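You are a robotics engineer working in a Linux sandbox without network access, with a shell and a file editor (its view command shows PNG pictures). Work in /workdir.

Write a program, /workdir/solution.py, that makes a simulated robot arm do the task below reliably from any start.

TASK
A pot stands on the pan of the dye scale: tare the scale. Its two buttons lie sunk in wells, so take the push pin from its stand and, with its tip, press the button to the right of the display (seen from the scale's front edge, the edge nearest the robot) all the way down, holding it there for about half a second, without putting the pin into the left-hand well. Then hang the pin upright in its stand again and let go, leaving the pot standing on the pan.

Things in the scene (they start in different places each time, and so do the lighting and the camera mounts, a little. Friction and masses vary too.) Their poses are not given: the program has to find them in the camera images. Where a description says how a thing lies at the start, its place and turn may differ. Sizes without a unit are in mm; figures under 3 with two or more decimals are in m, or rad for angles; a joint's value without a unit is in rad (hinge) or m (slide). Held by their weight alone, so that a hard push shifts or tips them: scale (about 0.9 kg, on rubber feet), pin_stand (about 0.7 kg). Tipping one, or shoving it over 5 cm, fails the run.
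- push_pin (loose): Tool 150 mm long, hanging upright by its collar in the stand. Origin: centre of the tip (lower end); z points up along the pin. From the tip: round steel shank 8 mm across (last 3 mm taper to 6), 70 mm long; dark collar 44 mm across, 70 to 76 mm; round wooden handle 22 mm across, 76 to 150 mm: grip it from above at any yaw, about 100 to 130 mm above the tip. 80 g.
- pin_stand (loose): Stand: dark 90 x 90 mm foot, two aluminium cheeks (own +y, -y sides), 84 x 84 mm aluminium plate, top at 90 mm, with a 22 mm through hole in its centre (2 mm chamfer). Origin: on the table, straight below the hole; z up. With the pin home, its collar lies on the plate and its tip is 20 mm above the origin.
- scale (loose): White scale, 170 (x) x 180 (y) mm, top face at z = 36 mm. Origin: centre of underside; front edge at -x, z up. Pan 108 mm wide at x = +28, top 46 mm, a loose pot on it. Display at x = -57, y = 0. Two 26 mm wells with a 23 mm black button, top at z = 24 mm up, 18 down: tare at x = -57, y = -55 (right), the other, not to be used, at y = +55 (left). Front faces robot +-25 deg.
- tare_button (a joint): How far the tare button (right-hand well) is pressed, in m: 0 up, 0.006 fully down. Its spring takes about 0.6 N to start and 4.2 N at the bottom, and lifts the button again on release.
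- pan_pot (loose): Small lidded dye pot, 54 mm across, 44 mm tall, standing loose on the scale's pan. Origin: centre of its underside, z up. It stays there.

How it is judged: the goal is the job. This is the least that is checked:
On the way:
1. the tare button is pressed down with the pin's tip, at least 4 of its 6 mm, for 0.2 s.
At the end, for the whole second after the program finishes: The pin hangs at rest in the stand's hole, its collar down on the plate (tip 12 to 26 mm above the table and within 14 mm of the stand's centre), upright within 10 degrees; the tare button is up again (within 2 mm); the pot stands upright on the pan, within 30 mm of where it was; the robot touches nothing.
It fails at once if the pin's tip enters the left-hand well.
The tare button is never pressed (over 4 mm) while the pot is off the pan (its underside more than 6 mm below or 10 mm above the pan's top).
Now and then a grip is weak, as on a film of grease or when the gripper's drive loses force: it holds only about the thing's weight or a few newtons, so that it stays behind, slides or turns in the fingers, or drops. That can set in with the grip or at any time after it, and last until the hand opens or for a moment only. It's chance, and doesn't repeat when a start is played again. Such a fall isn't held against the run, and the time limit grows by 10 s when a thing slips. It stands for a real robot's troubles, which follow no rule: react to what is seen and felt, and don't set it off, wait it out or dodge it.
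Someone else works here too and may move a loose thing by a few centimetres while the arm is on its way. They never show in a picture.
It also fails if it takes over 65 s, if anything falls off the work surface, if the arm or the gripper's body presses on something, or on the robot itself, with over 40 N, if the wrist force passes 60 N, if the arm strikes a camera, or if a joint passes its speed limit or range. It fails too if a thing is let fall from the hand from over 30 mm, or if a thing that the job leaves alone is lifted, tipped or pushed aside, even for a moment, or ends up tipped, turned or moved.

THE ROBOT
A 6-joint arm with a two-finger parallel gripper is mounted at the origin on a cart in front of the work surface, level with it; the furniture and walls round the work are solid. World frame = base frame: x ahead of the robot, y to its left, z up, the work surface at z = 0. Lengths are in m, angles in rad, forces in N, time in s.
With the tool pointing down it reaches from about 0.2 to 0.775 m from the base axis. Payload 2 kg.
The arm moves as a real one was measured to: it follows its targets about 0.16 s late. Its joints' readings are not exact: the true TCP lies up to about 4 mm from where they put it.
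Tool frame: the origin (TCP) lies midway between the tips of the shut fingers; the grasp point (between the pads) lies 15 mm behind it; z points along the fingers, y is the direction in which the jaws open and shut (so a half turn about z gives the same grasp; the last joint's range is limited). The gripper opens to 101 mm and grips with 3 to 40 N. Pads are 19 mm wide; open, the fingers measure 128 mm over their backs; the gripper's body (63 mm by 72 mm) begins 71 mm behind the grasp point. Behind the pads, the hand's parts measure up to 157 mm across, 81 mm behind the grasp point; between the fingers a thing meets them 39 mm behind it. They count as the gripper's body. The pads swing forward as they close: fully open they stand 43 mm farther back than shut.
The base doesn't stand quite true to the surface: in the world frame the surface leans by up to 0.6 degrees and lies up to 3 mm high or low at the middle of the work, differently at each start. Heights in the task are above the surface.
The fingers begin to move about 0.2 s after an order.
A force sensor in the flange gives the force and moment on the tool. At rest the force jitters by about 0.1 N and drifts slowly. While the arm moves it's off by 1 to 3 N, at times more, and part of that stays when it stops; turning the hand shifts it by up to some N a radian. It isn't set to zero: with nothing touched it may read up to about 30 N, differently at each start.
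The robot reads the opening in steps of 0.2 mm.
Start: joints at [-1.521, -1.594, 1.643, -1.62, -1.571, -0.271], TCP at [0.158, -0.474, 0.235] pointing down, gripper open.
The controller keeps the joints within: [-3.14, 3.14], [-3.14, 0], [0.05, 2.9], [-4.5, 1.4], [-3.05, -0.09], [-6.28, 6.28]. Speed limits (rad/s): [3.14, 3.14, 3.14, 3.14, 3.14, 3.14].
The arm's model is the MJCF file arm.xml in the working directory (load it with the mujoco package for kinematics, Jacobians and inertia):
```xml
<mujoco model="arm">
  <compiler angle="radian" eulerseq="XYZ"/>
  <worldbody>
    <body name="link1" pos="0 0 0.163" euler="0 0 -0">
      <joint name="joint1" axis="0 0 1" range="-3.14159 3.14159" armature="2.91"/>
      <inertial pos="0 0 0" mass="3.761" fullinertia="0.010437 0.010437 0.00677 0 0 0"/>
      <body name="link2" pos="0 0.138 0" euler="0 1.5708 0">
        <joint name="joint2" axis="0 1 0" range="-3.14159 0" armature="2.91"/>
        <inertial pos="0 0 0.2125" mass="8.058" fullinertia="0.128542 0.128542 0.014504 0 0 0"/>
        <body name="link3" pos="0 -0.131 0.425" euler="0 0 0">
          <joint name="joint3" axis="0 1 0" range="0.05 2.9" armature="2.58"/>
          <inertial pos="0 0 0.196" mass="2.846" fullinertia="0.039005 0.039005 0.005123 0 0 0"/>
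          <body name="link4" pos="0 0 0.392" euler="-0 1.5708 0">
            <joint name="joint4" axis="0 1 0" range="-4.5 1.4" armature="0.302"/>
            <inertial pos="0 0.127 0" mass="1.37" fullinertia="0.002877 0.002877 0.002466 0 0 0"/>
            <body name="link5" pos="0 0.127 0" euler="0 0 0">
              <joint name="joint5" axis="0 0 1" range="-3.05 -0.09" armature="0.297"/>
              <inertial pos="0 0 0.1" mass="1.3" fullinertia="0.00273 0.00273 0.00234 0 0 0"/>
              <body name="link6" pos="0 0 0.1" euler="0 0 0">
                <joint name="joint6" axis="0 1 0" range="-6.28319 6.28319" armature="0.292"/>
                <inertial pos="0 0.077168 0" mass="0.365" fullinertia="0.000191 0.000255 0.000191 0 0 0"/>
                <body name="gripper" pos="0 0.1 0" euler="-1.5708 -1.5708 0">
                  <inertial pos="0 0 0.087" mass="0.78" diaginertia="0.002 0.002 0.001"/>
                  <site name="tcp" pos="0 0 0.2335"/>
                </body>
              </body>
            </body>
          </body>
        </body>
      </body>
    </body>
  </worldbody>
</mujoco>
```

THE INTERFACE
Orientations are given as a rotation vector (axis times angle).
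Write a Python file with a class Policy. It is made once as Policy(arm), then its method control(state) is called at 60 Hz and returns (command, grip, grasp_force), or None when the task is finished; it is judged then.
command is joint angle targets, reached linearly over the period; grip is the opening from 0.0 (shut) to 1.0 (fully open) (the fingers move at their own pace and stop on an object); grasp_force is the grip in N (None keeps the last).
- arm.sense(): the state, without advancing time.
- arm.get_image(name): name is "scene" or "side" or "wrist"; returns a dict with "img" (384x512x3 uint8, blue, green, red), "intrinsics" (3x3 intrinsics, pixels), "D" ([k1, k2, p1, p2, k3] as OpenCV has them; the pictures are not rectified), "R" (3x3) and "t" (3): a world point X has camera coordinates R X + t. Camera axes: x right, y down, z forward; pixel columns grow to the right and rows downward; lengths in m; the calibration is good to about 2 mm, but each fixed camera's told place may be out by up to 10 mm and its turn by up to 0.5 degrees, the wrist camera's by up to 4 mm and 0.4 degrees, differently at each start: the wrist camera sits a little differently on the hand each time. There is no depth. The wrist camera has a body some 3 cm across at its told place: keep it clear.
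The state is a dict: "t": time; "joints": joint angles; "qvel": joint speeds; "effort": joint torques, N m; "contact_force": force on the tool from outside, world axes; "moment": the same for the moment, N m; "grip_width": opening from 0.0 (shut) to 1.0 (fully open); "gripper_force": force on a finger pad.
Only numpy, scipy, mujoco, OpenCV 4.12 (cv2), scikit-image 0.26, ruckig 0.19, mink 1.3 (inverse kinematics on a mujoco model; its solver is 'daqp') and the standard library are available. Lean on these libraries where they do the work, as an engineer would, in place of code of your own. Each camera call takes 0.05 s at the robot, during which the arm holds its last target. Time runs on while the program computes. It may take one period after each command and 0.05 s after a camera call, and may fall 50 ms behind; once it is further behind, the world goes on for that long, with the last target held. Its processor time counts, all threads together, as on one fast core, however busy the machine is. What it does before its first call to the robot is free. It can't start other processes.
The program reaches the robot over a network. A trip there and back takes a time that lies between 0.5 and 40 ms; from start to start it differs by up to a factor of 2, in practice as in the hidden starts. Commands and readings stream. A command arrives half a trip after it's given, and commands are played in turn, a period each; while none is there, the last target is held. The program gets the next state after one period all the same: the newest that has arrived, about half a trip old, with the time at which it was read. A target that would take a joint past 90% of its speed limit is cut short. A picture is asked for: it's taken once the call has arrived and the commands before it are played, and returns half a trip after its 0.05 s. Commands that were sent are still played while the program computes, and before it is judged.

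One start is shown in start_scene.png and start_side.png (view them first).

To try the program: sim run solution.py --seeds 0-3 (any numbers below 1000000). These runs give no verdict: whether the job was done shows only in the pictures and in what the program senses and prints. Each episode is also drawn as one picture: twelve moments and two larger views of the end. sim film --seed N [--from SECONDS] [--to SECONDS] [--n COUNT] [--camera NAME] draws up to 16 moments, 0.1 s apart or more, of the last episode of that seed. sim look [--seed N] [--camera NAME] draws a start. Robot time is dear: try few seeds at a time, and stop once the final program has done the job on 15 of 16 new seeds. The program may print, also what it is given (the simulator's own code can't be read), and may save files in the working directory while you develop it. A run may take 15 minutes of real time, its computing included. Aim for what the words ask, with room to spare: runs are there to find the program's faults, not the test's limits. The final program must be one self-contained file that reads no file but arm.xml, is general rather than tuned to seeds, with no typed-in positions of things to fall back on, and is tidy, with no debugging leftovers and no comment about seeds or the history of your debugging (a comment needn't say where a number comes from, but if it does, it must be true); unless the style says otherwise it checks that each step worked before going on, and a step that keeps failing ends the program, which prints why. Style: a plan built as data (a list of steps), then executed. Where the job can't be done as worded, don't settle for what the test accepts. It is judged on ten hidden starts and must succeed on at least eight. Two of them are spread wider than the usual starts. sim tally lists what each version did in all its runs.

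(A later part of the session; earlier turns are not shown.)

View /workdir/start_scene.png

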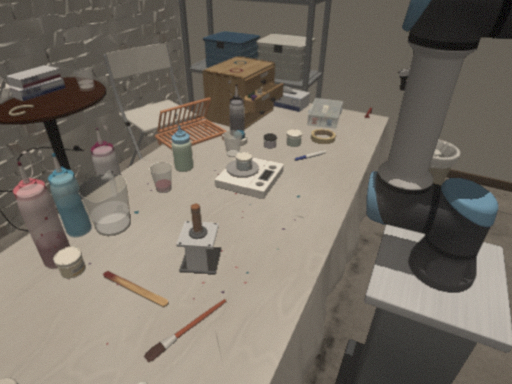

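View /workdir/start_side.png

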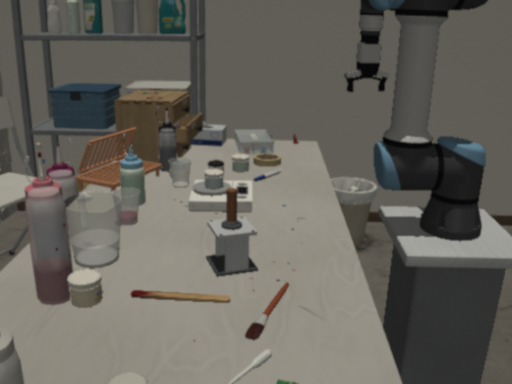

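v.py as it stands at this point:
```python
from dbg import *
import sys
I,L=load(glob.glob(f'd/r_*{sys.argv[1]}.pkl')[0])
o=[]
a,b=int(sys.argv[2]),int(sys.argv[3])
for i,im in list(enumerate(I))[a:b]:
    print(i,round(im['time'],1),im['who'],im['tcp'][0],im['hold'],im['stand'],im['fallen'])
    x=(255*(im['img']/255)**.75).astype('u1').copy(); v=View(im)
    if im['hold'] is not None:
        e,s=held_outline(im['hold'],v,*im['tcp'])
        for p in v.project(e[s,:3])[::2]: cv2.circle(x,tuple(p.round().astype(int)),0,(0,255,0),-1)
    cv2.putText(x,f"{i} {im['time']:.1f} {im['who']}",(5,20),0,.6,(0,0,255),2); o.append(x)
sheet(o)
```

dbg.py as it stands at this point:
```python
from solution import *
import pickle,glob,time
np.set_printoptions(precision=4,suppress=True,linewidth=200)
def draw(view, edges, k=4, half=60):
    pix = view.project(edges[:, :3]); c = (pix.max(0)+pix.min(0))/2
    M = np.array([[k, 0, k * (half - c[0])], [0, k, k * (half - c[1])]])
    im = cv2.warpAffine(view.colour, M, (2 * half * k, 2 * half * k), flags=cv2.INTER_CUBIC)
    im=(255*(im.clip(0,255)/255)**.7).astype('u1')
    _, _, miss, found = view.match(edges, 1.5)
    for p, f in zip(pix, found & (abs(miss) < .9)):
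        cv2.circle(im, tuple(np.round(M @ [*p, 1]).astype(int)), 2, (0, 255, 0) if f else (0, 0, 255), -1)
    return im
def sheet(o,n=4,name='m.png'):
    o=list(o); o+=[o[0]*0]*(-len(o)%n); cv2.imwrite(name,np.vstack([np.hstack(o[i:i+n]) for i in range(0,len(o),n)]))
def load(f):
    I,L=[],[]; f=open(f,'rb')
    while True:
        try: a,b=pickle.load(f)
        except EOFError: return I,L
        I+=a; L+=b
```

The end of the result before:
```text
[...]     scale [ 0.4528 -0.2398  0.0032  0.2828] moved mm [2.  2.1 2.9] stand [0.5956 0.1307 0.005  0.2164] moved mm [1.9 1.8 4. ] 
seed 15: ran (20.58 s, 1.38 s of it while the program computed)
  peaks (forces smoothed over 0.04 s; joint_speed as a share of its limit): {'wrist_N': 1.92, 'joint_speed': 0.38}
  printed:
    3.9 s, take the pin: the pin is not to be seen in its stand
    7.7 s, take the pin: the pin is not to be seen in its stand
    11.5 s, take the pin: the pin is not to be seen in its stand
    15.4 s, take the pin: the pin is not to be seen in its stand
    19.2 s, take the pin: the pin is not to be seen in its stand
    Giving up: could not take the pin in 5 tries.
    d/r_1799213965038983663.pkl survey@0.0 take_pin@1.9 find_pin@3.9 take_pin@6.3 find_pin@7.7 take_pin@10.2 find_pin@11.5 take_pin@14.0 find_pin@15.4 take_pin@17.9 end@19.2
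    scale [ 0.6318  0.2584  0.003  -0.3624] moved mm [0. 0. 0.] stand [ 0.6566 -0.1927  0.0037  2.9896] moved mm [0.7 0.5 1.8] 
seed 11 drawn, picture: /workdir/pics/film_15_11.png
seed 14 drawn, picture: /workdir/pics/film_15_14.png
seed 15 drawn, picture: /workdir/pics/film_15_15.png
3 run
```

```bash
cd /workdir; python v.py 876132780 5 21; mv m.png m1.png; python v.py 956898241 8 24; mv m.png m2.png;  python v.py 038983663 0 4
```

View /workdir/m1.png

View /workdir/m2.png

View /workdir/m.png

View /workdir/pics/film_15_11.png

```text
5 8.8 line_up [0.4313 0.0646 0.2271] [-0.0027  0.0025  0.1202  0.0216] [ 0.5251 -0.1309  0.0005  2.7739] None
6 10.8 see_hanging_pin [0.4608 0.0649 0.2601] None [ 0.5251 -0.1309  0.0005  2.7739] None
7 10.8 find_pin [0.4608 0.0649 0.2601] None [ 0.526  -0.1316  0.0024  2.7742] None
8 12.6 find_pin [0.3002 0.2177 0.2127] None [ 0.5261 -0.1313  0.0026  2.7741] None
9 13.6 find_pin [0.2998 0.3176 0.2126] None [ 0.5261 -0.1313  0.0026  2.7741] None
10 16.3 pick_fallen_pin [0.3685 0.3051 0.1982] None [ 0.5261 -0.1313  0.0026  2.7741] [ 0.3535  0.2937  0.0107  0.6503 -0.1683]
11 17.5 pick_fallen_pin [0.3714 0.3115 0.0485] None [ 0.5261 -0.1313  0.0026  2.7741] [ 0.3564  0.3001  0.008   0.6529 -0.1751]
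12 20.7 hang_pin [0.3395 0.2869 0.1753] [-0.0305  0.002   0.1273  0.8173] [ 0.5261 -0.1313  0.0026  2.7741] None
13 23.6 line_up [ 0.5164 -0.1341  0.2472] [-0.0315  0.002   0.1282  0.826 ] [ 0.5261 -0.1313  0.0026  2.7741] None
14 24.7 line_up [ 0.5183 -0.1303  0.2026] [-0.0319  0.002   0.1285  0.831 ] [ 0.5284 -0.1272  0.0016  2.782 ] None
15 26.1 hang_pin [ 0.5188 -0.1301  0.1784] [-0.032   0.002   0.1286  0.8275] [ 0.5285 -0.1271  0.0014  2.7817] None
16 28.4 hang_pin [ 0.5189 -0.1301  0.1153] [-0.0318  0.0018  0.1284  0.8429] [ 0.5285 -0.1271  0.0014  2.7817] None
17 34.0 see_hanging_pin [ 0.5285 -0.1271  0.2117] None [ 0.5285 -0.1271  0.0014  2.7817] None
18 35.2 see_hanging_pin [ 0.5199 -0.1326  0.1209] None [ 0.5252 -0.1317  0.0007  2.7721] None
19 37.1 take_pin [ 0.5199 -0.1326  0.1653] [-0.0017  0.0021  0.1185  0.0107] [ 0.5252 -0.1317  0.0007  2.7721] None
20 38.1 take_pin [ 0.5199 -0.1326  0.2289] [-0.0023  0.0023  0.1193  0.0158] [ 0.5252 -0.1317  0.0007  2.7721] None
8 15.3 hang_pin [ 0.4141 -0.3078  0.2277] [-0.002   0.0013  0.1174  0.0113] [0.5944 0.1301 0.0045 0.2195] None
9 18.3 see_hanging_pin [ 0.4497 -0.1039  0.2643] None [0.5944 0.1301 0.0045 0.2195] None
10 18.3 find_pin [ 0.4497 -0.1039  0.2643] None [0.5944 0.1301 0.0045 0.2195] None
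11 19.7 see_hanging_pin [ 0.5798 -0.0002  0.3298] None [0.5944 0.1306 0.0027 0.2182] None
12 19.7 find_pin [ 0.5798 -0.0002  0.3298] None [0.5948 0.1307 0.0026 0.2207] None
13 21.6 find_pin [ 0.3699 -0.1025  0.213 ] None [0.5949 0.1305 0.0028 0.2184] None
14 22.6 find_pin [ 0.3696 -0.003   0.2128] None [0.5949 0.1305 0.0028 0.2184] None
15 24.2 see_hanging_pin [ 0.5598 -0.1998  0.2799] None [0.5949 0.1305 0.0028 0.2184] None
16 24.2 find_pin [ 0.5598 -0.1998  0.2799] None [0.5938 0.1317 0.0018 0.2242] None
17 25.8 find_pin [ 0.3603 -0.0957  0.2114] None [0.5938 0.1319 0.0012 0.2228] None
18 26.9 find_pin [0.3599 0.0042 0.2112] None [0.5938 0.1319 0.0012 0.2228] None
19 28.5 see_hanging_pin [0.5599 0.1998 0.2799] None [0.5938 0.1319 0.0012 0.2228] None
20 28.5 find_pin [0.5599 0.1998 0.2799] None [0.5954 0.1305 0.0043 0.2158] None
21 30.7 find_pin [ 0.3697 -0.1045  0.2153] None [0.5957 0.1307 0.0052 0.2153] None
22 31.7 find_pin [ 0.3695 -0.0051  0.2152] None [0.5957 0.1307 0.0052 0.2153] None
23 32.7 see_hanging_pin [ 0.4497 -0.0048  0.265 ] None [0.5957 0.1307 0.0052 0.2153] None
0 1.9 survey [ 0.58   -0.0006  0.3799] None None None
1 3.9 see_hanging_pin [ 0.6557 -0.1923  0.2125] None [ 0.6559 -0.1928  0.0022  2.9891] None
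2 4.8 see_hanging_pin [ 0.6203 -0.1928  0.2632] None [ 0.6564 -0.1927  0.0035  2.9888] None
3 4.8 find_pin [ 0.6203 -0.1928  0.2632] None [ 0.6561 -0.1927  0.0031  2.9888] None
```

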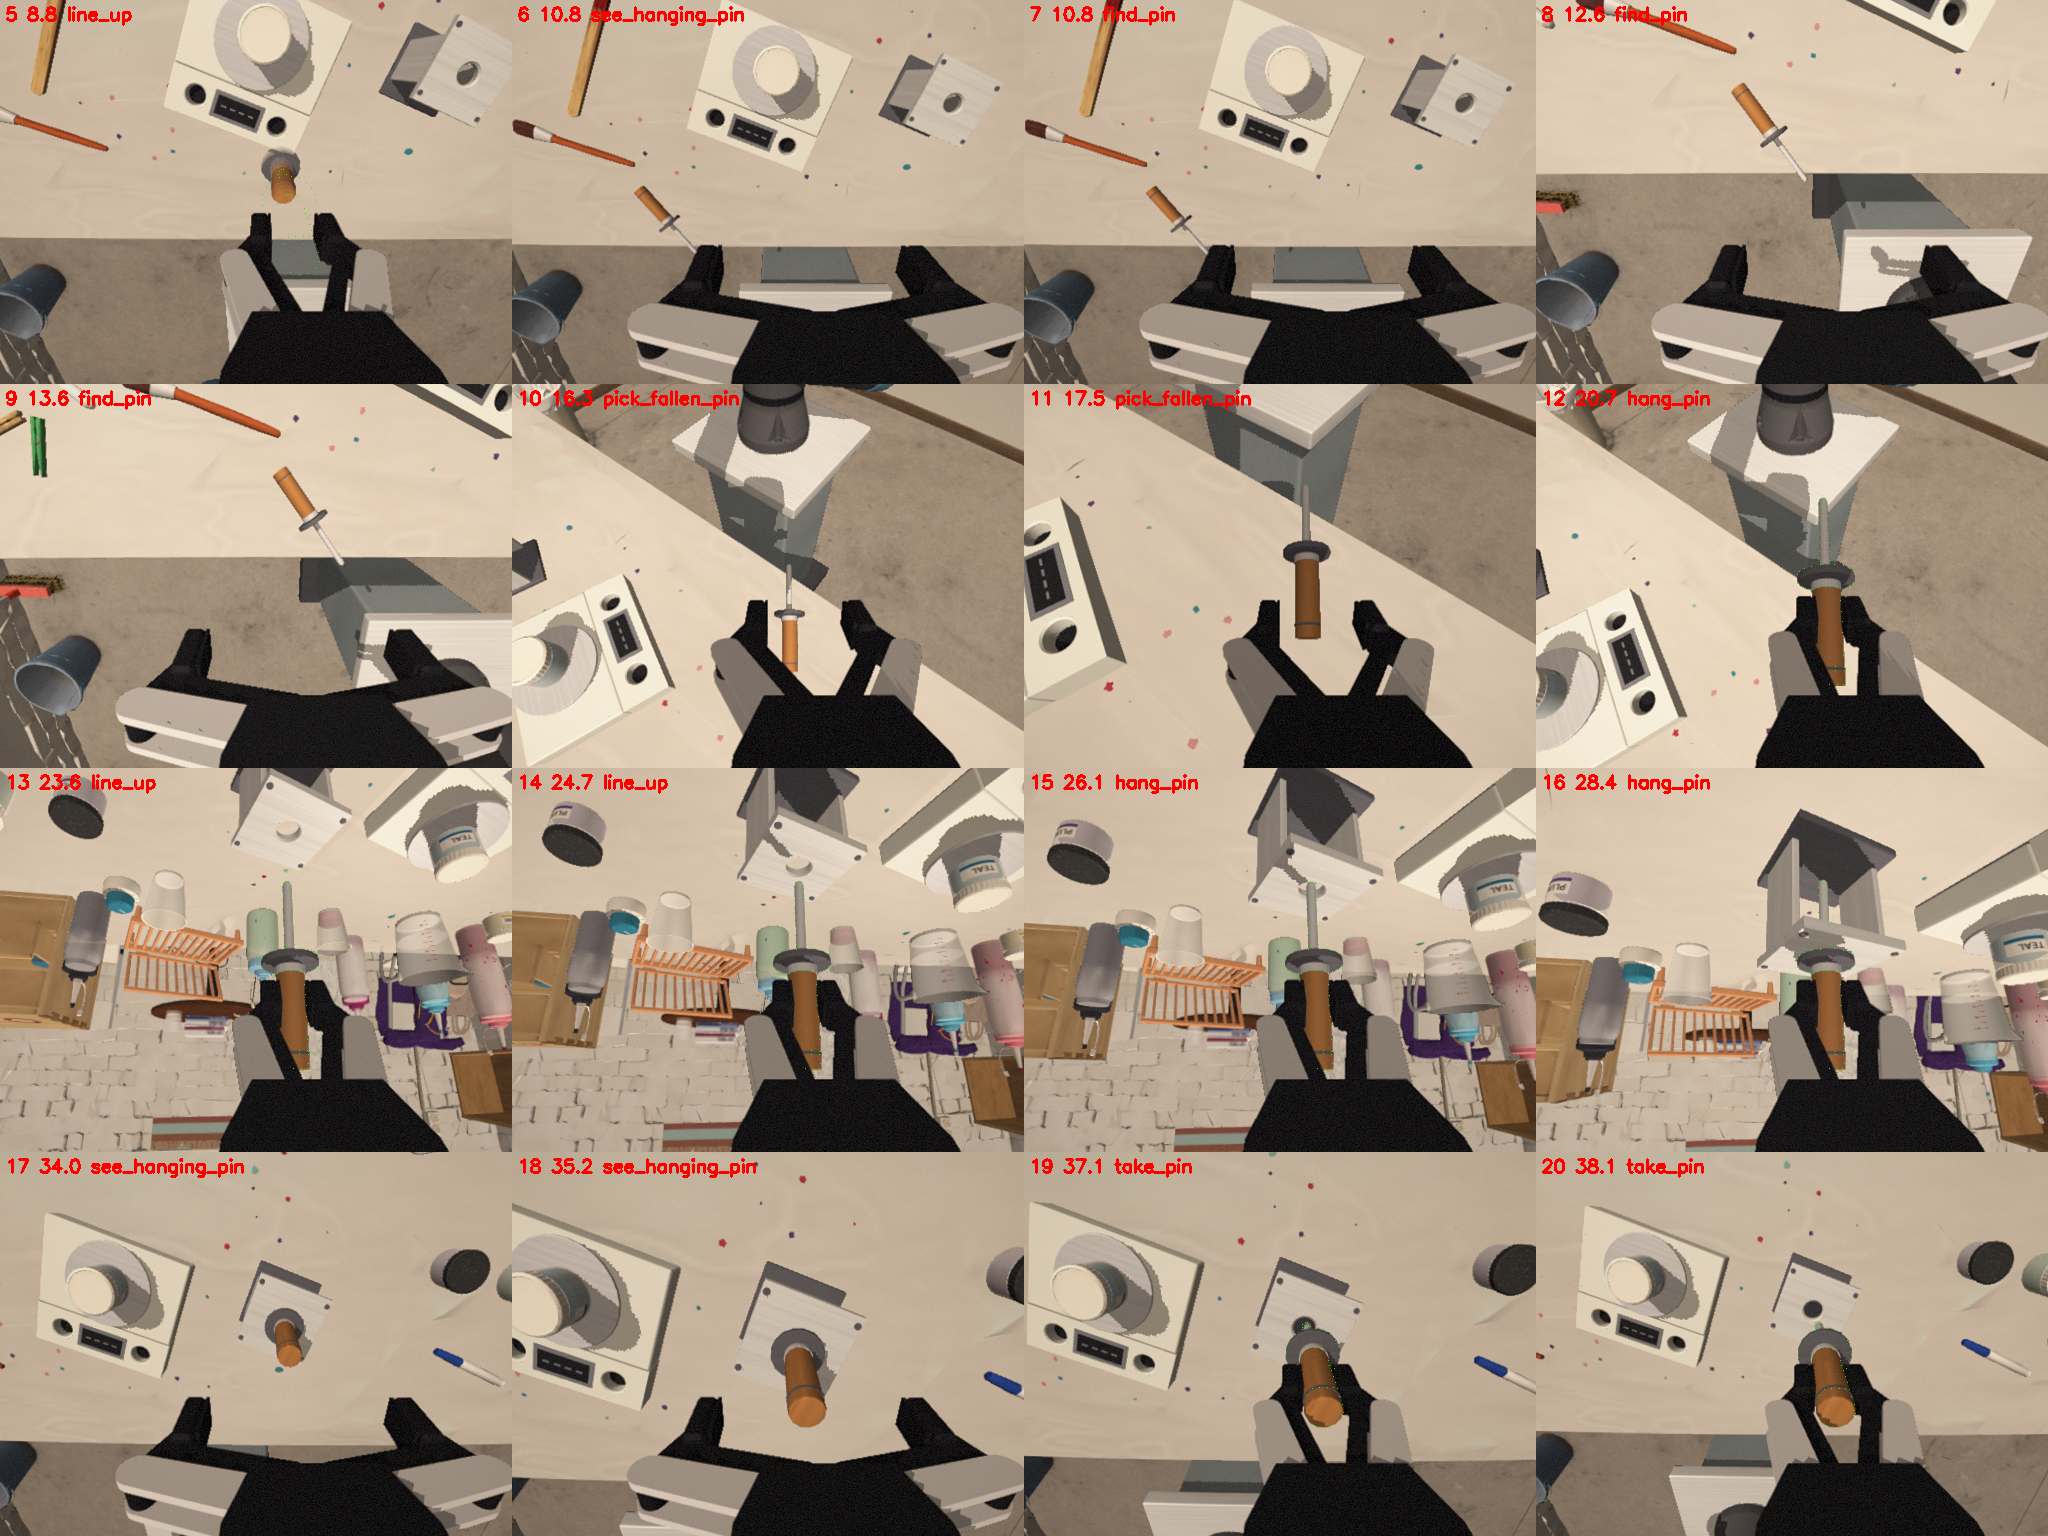

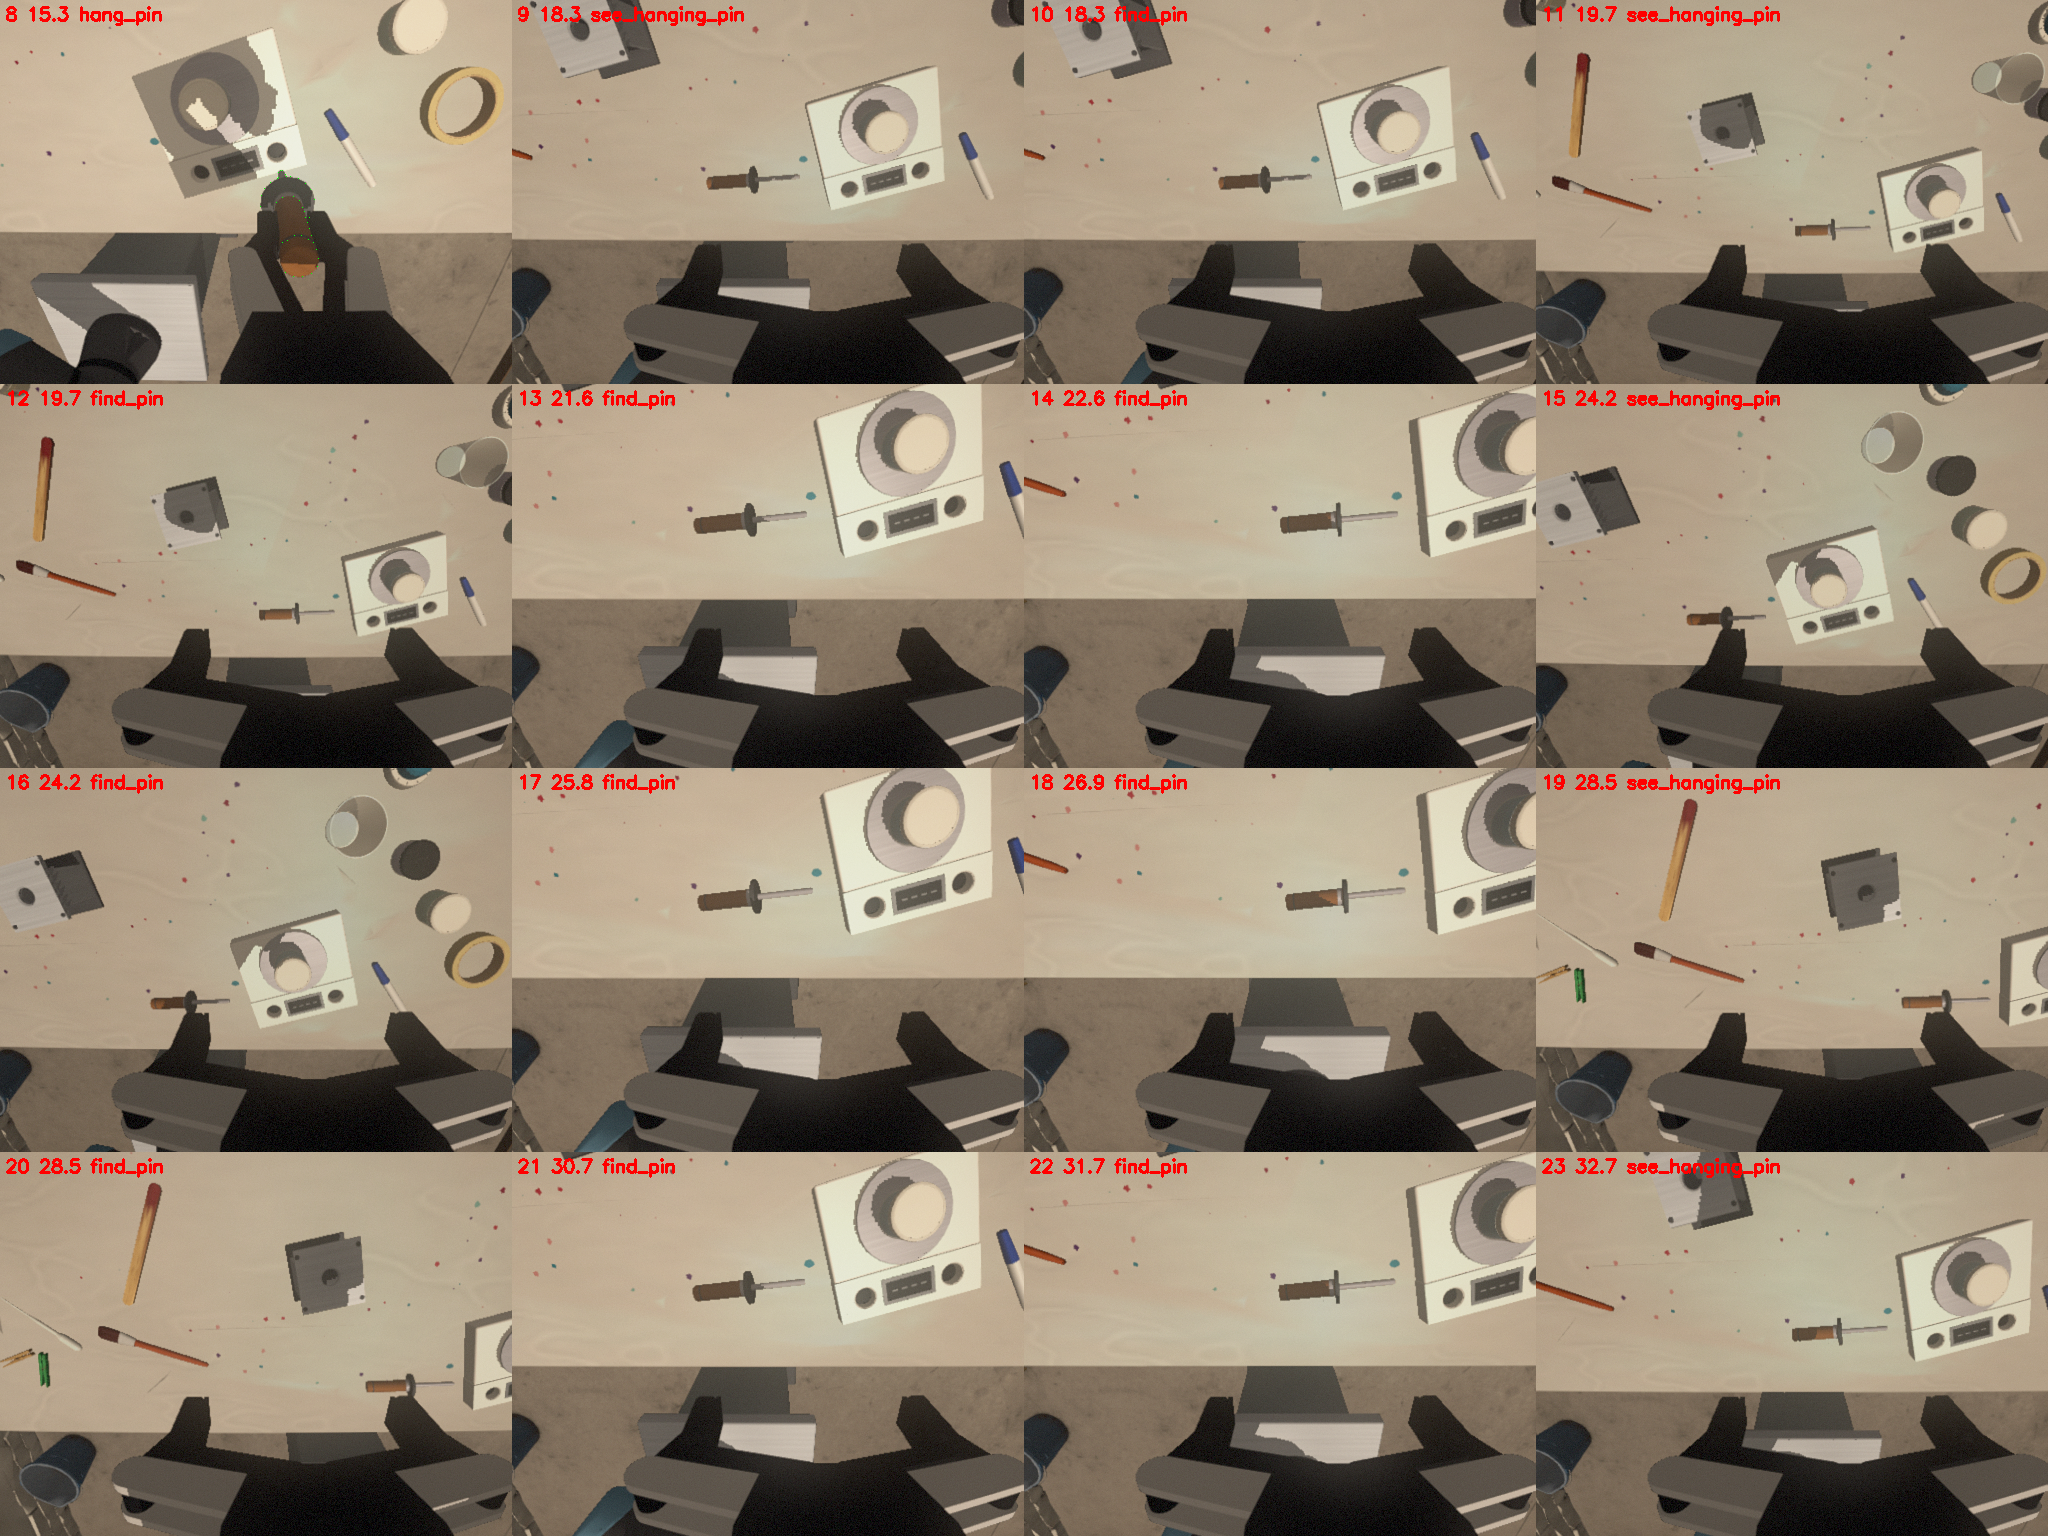

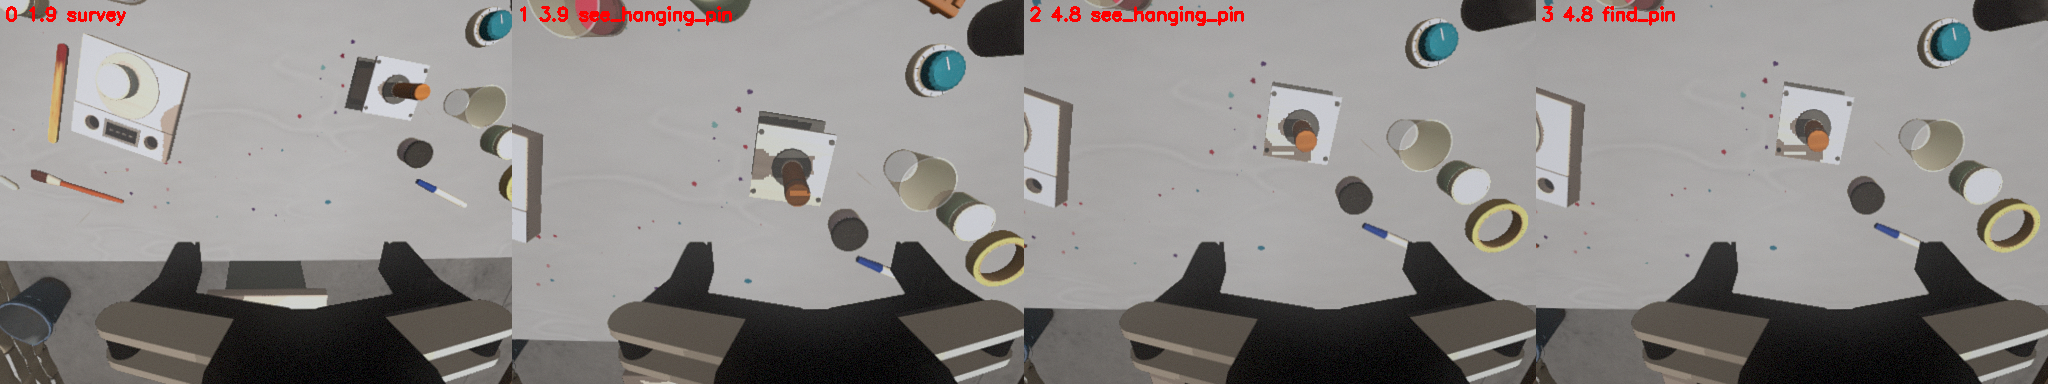

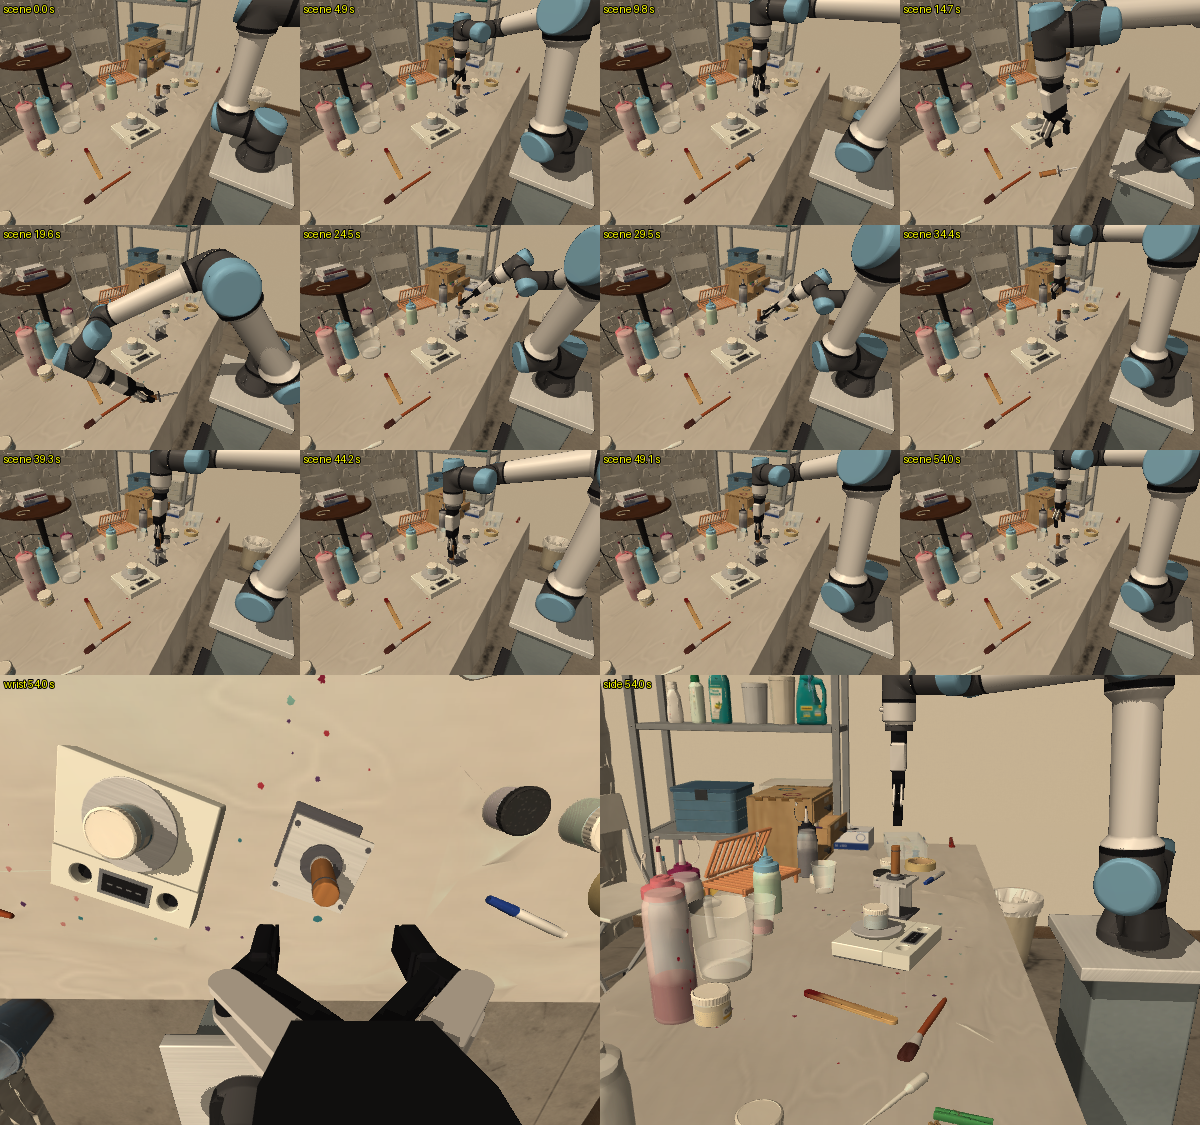

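```bash
cd /workdir; cat > t7.py <<'E'
from dbg import *
o=[]
for f,i in (('038983663',1),('038983663',2),('956898241',9),('956898241',13),('956898241',11),('876132780',6),('876132780',11),('876132780',14)):
    im=load(glob.glob(f'd/r_*{f}.pkl')[0])[0][i]; c=im['img'].astype('f4')
    lo=np.percentile(cv2.blur(c,(5,5))[::4,::4].reshape(-1,3),2,axis=0); med=np.median(c[:240:4,::4].reshape(-1,3),0); print(lo,med)
    n=np.maximum(c-lo,0)/(med-lo); w=(n[...,2]-n[...,0])/(n.sum(2)+.25)
    v=View(im)
    o+=[cv2.applyColorMap((np.clip(x/.4,0,1)*255).astype('u1'),cv2.COLORMAP_JET) for x in (v.wood,w)]
sheet(o)
E
python t7.py
```

View /workdir/m.png

```text
[5.44 5.4  5.72] [147. 148. 150.]
[5.32   5.28   5.7496] [143. 144. 146.]
[5.     5.1096 5.84  ] [118. 146. 167.]
[5.72   6.0296 6.92  ] [127. 156. 179.]
[4.52   4.48   5.2296] [116. 143. 162.]
[7.04 6.92 7.76] [139. 166. 189.]
[5.48   5.04   5.6696] [111. 129. 146.]
[8.12 7.36 8.32] [142. 167. 192.]
```

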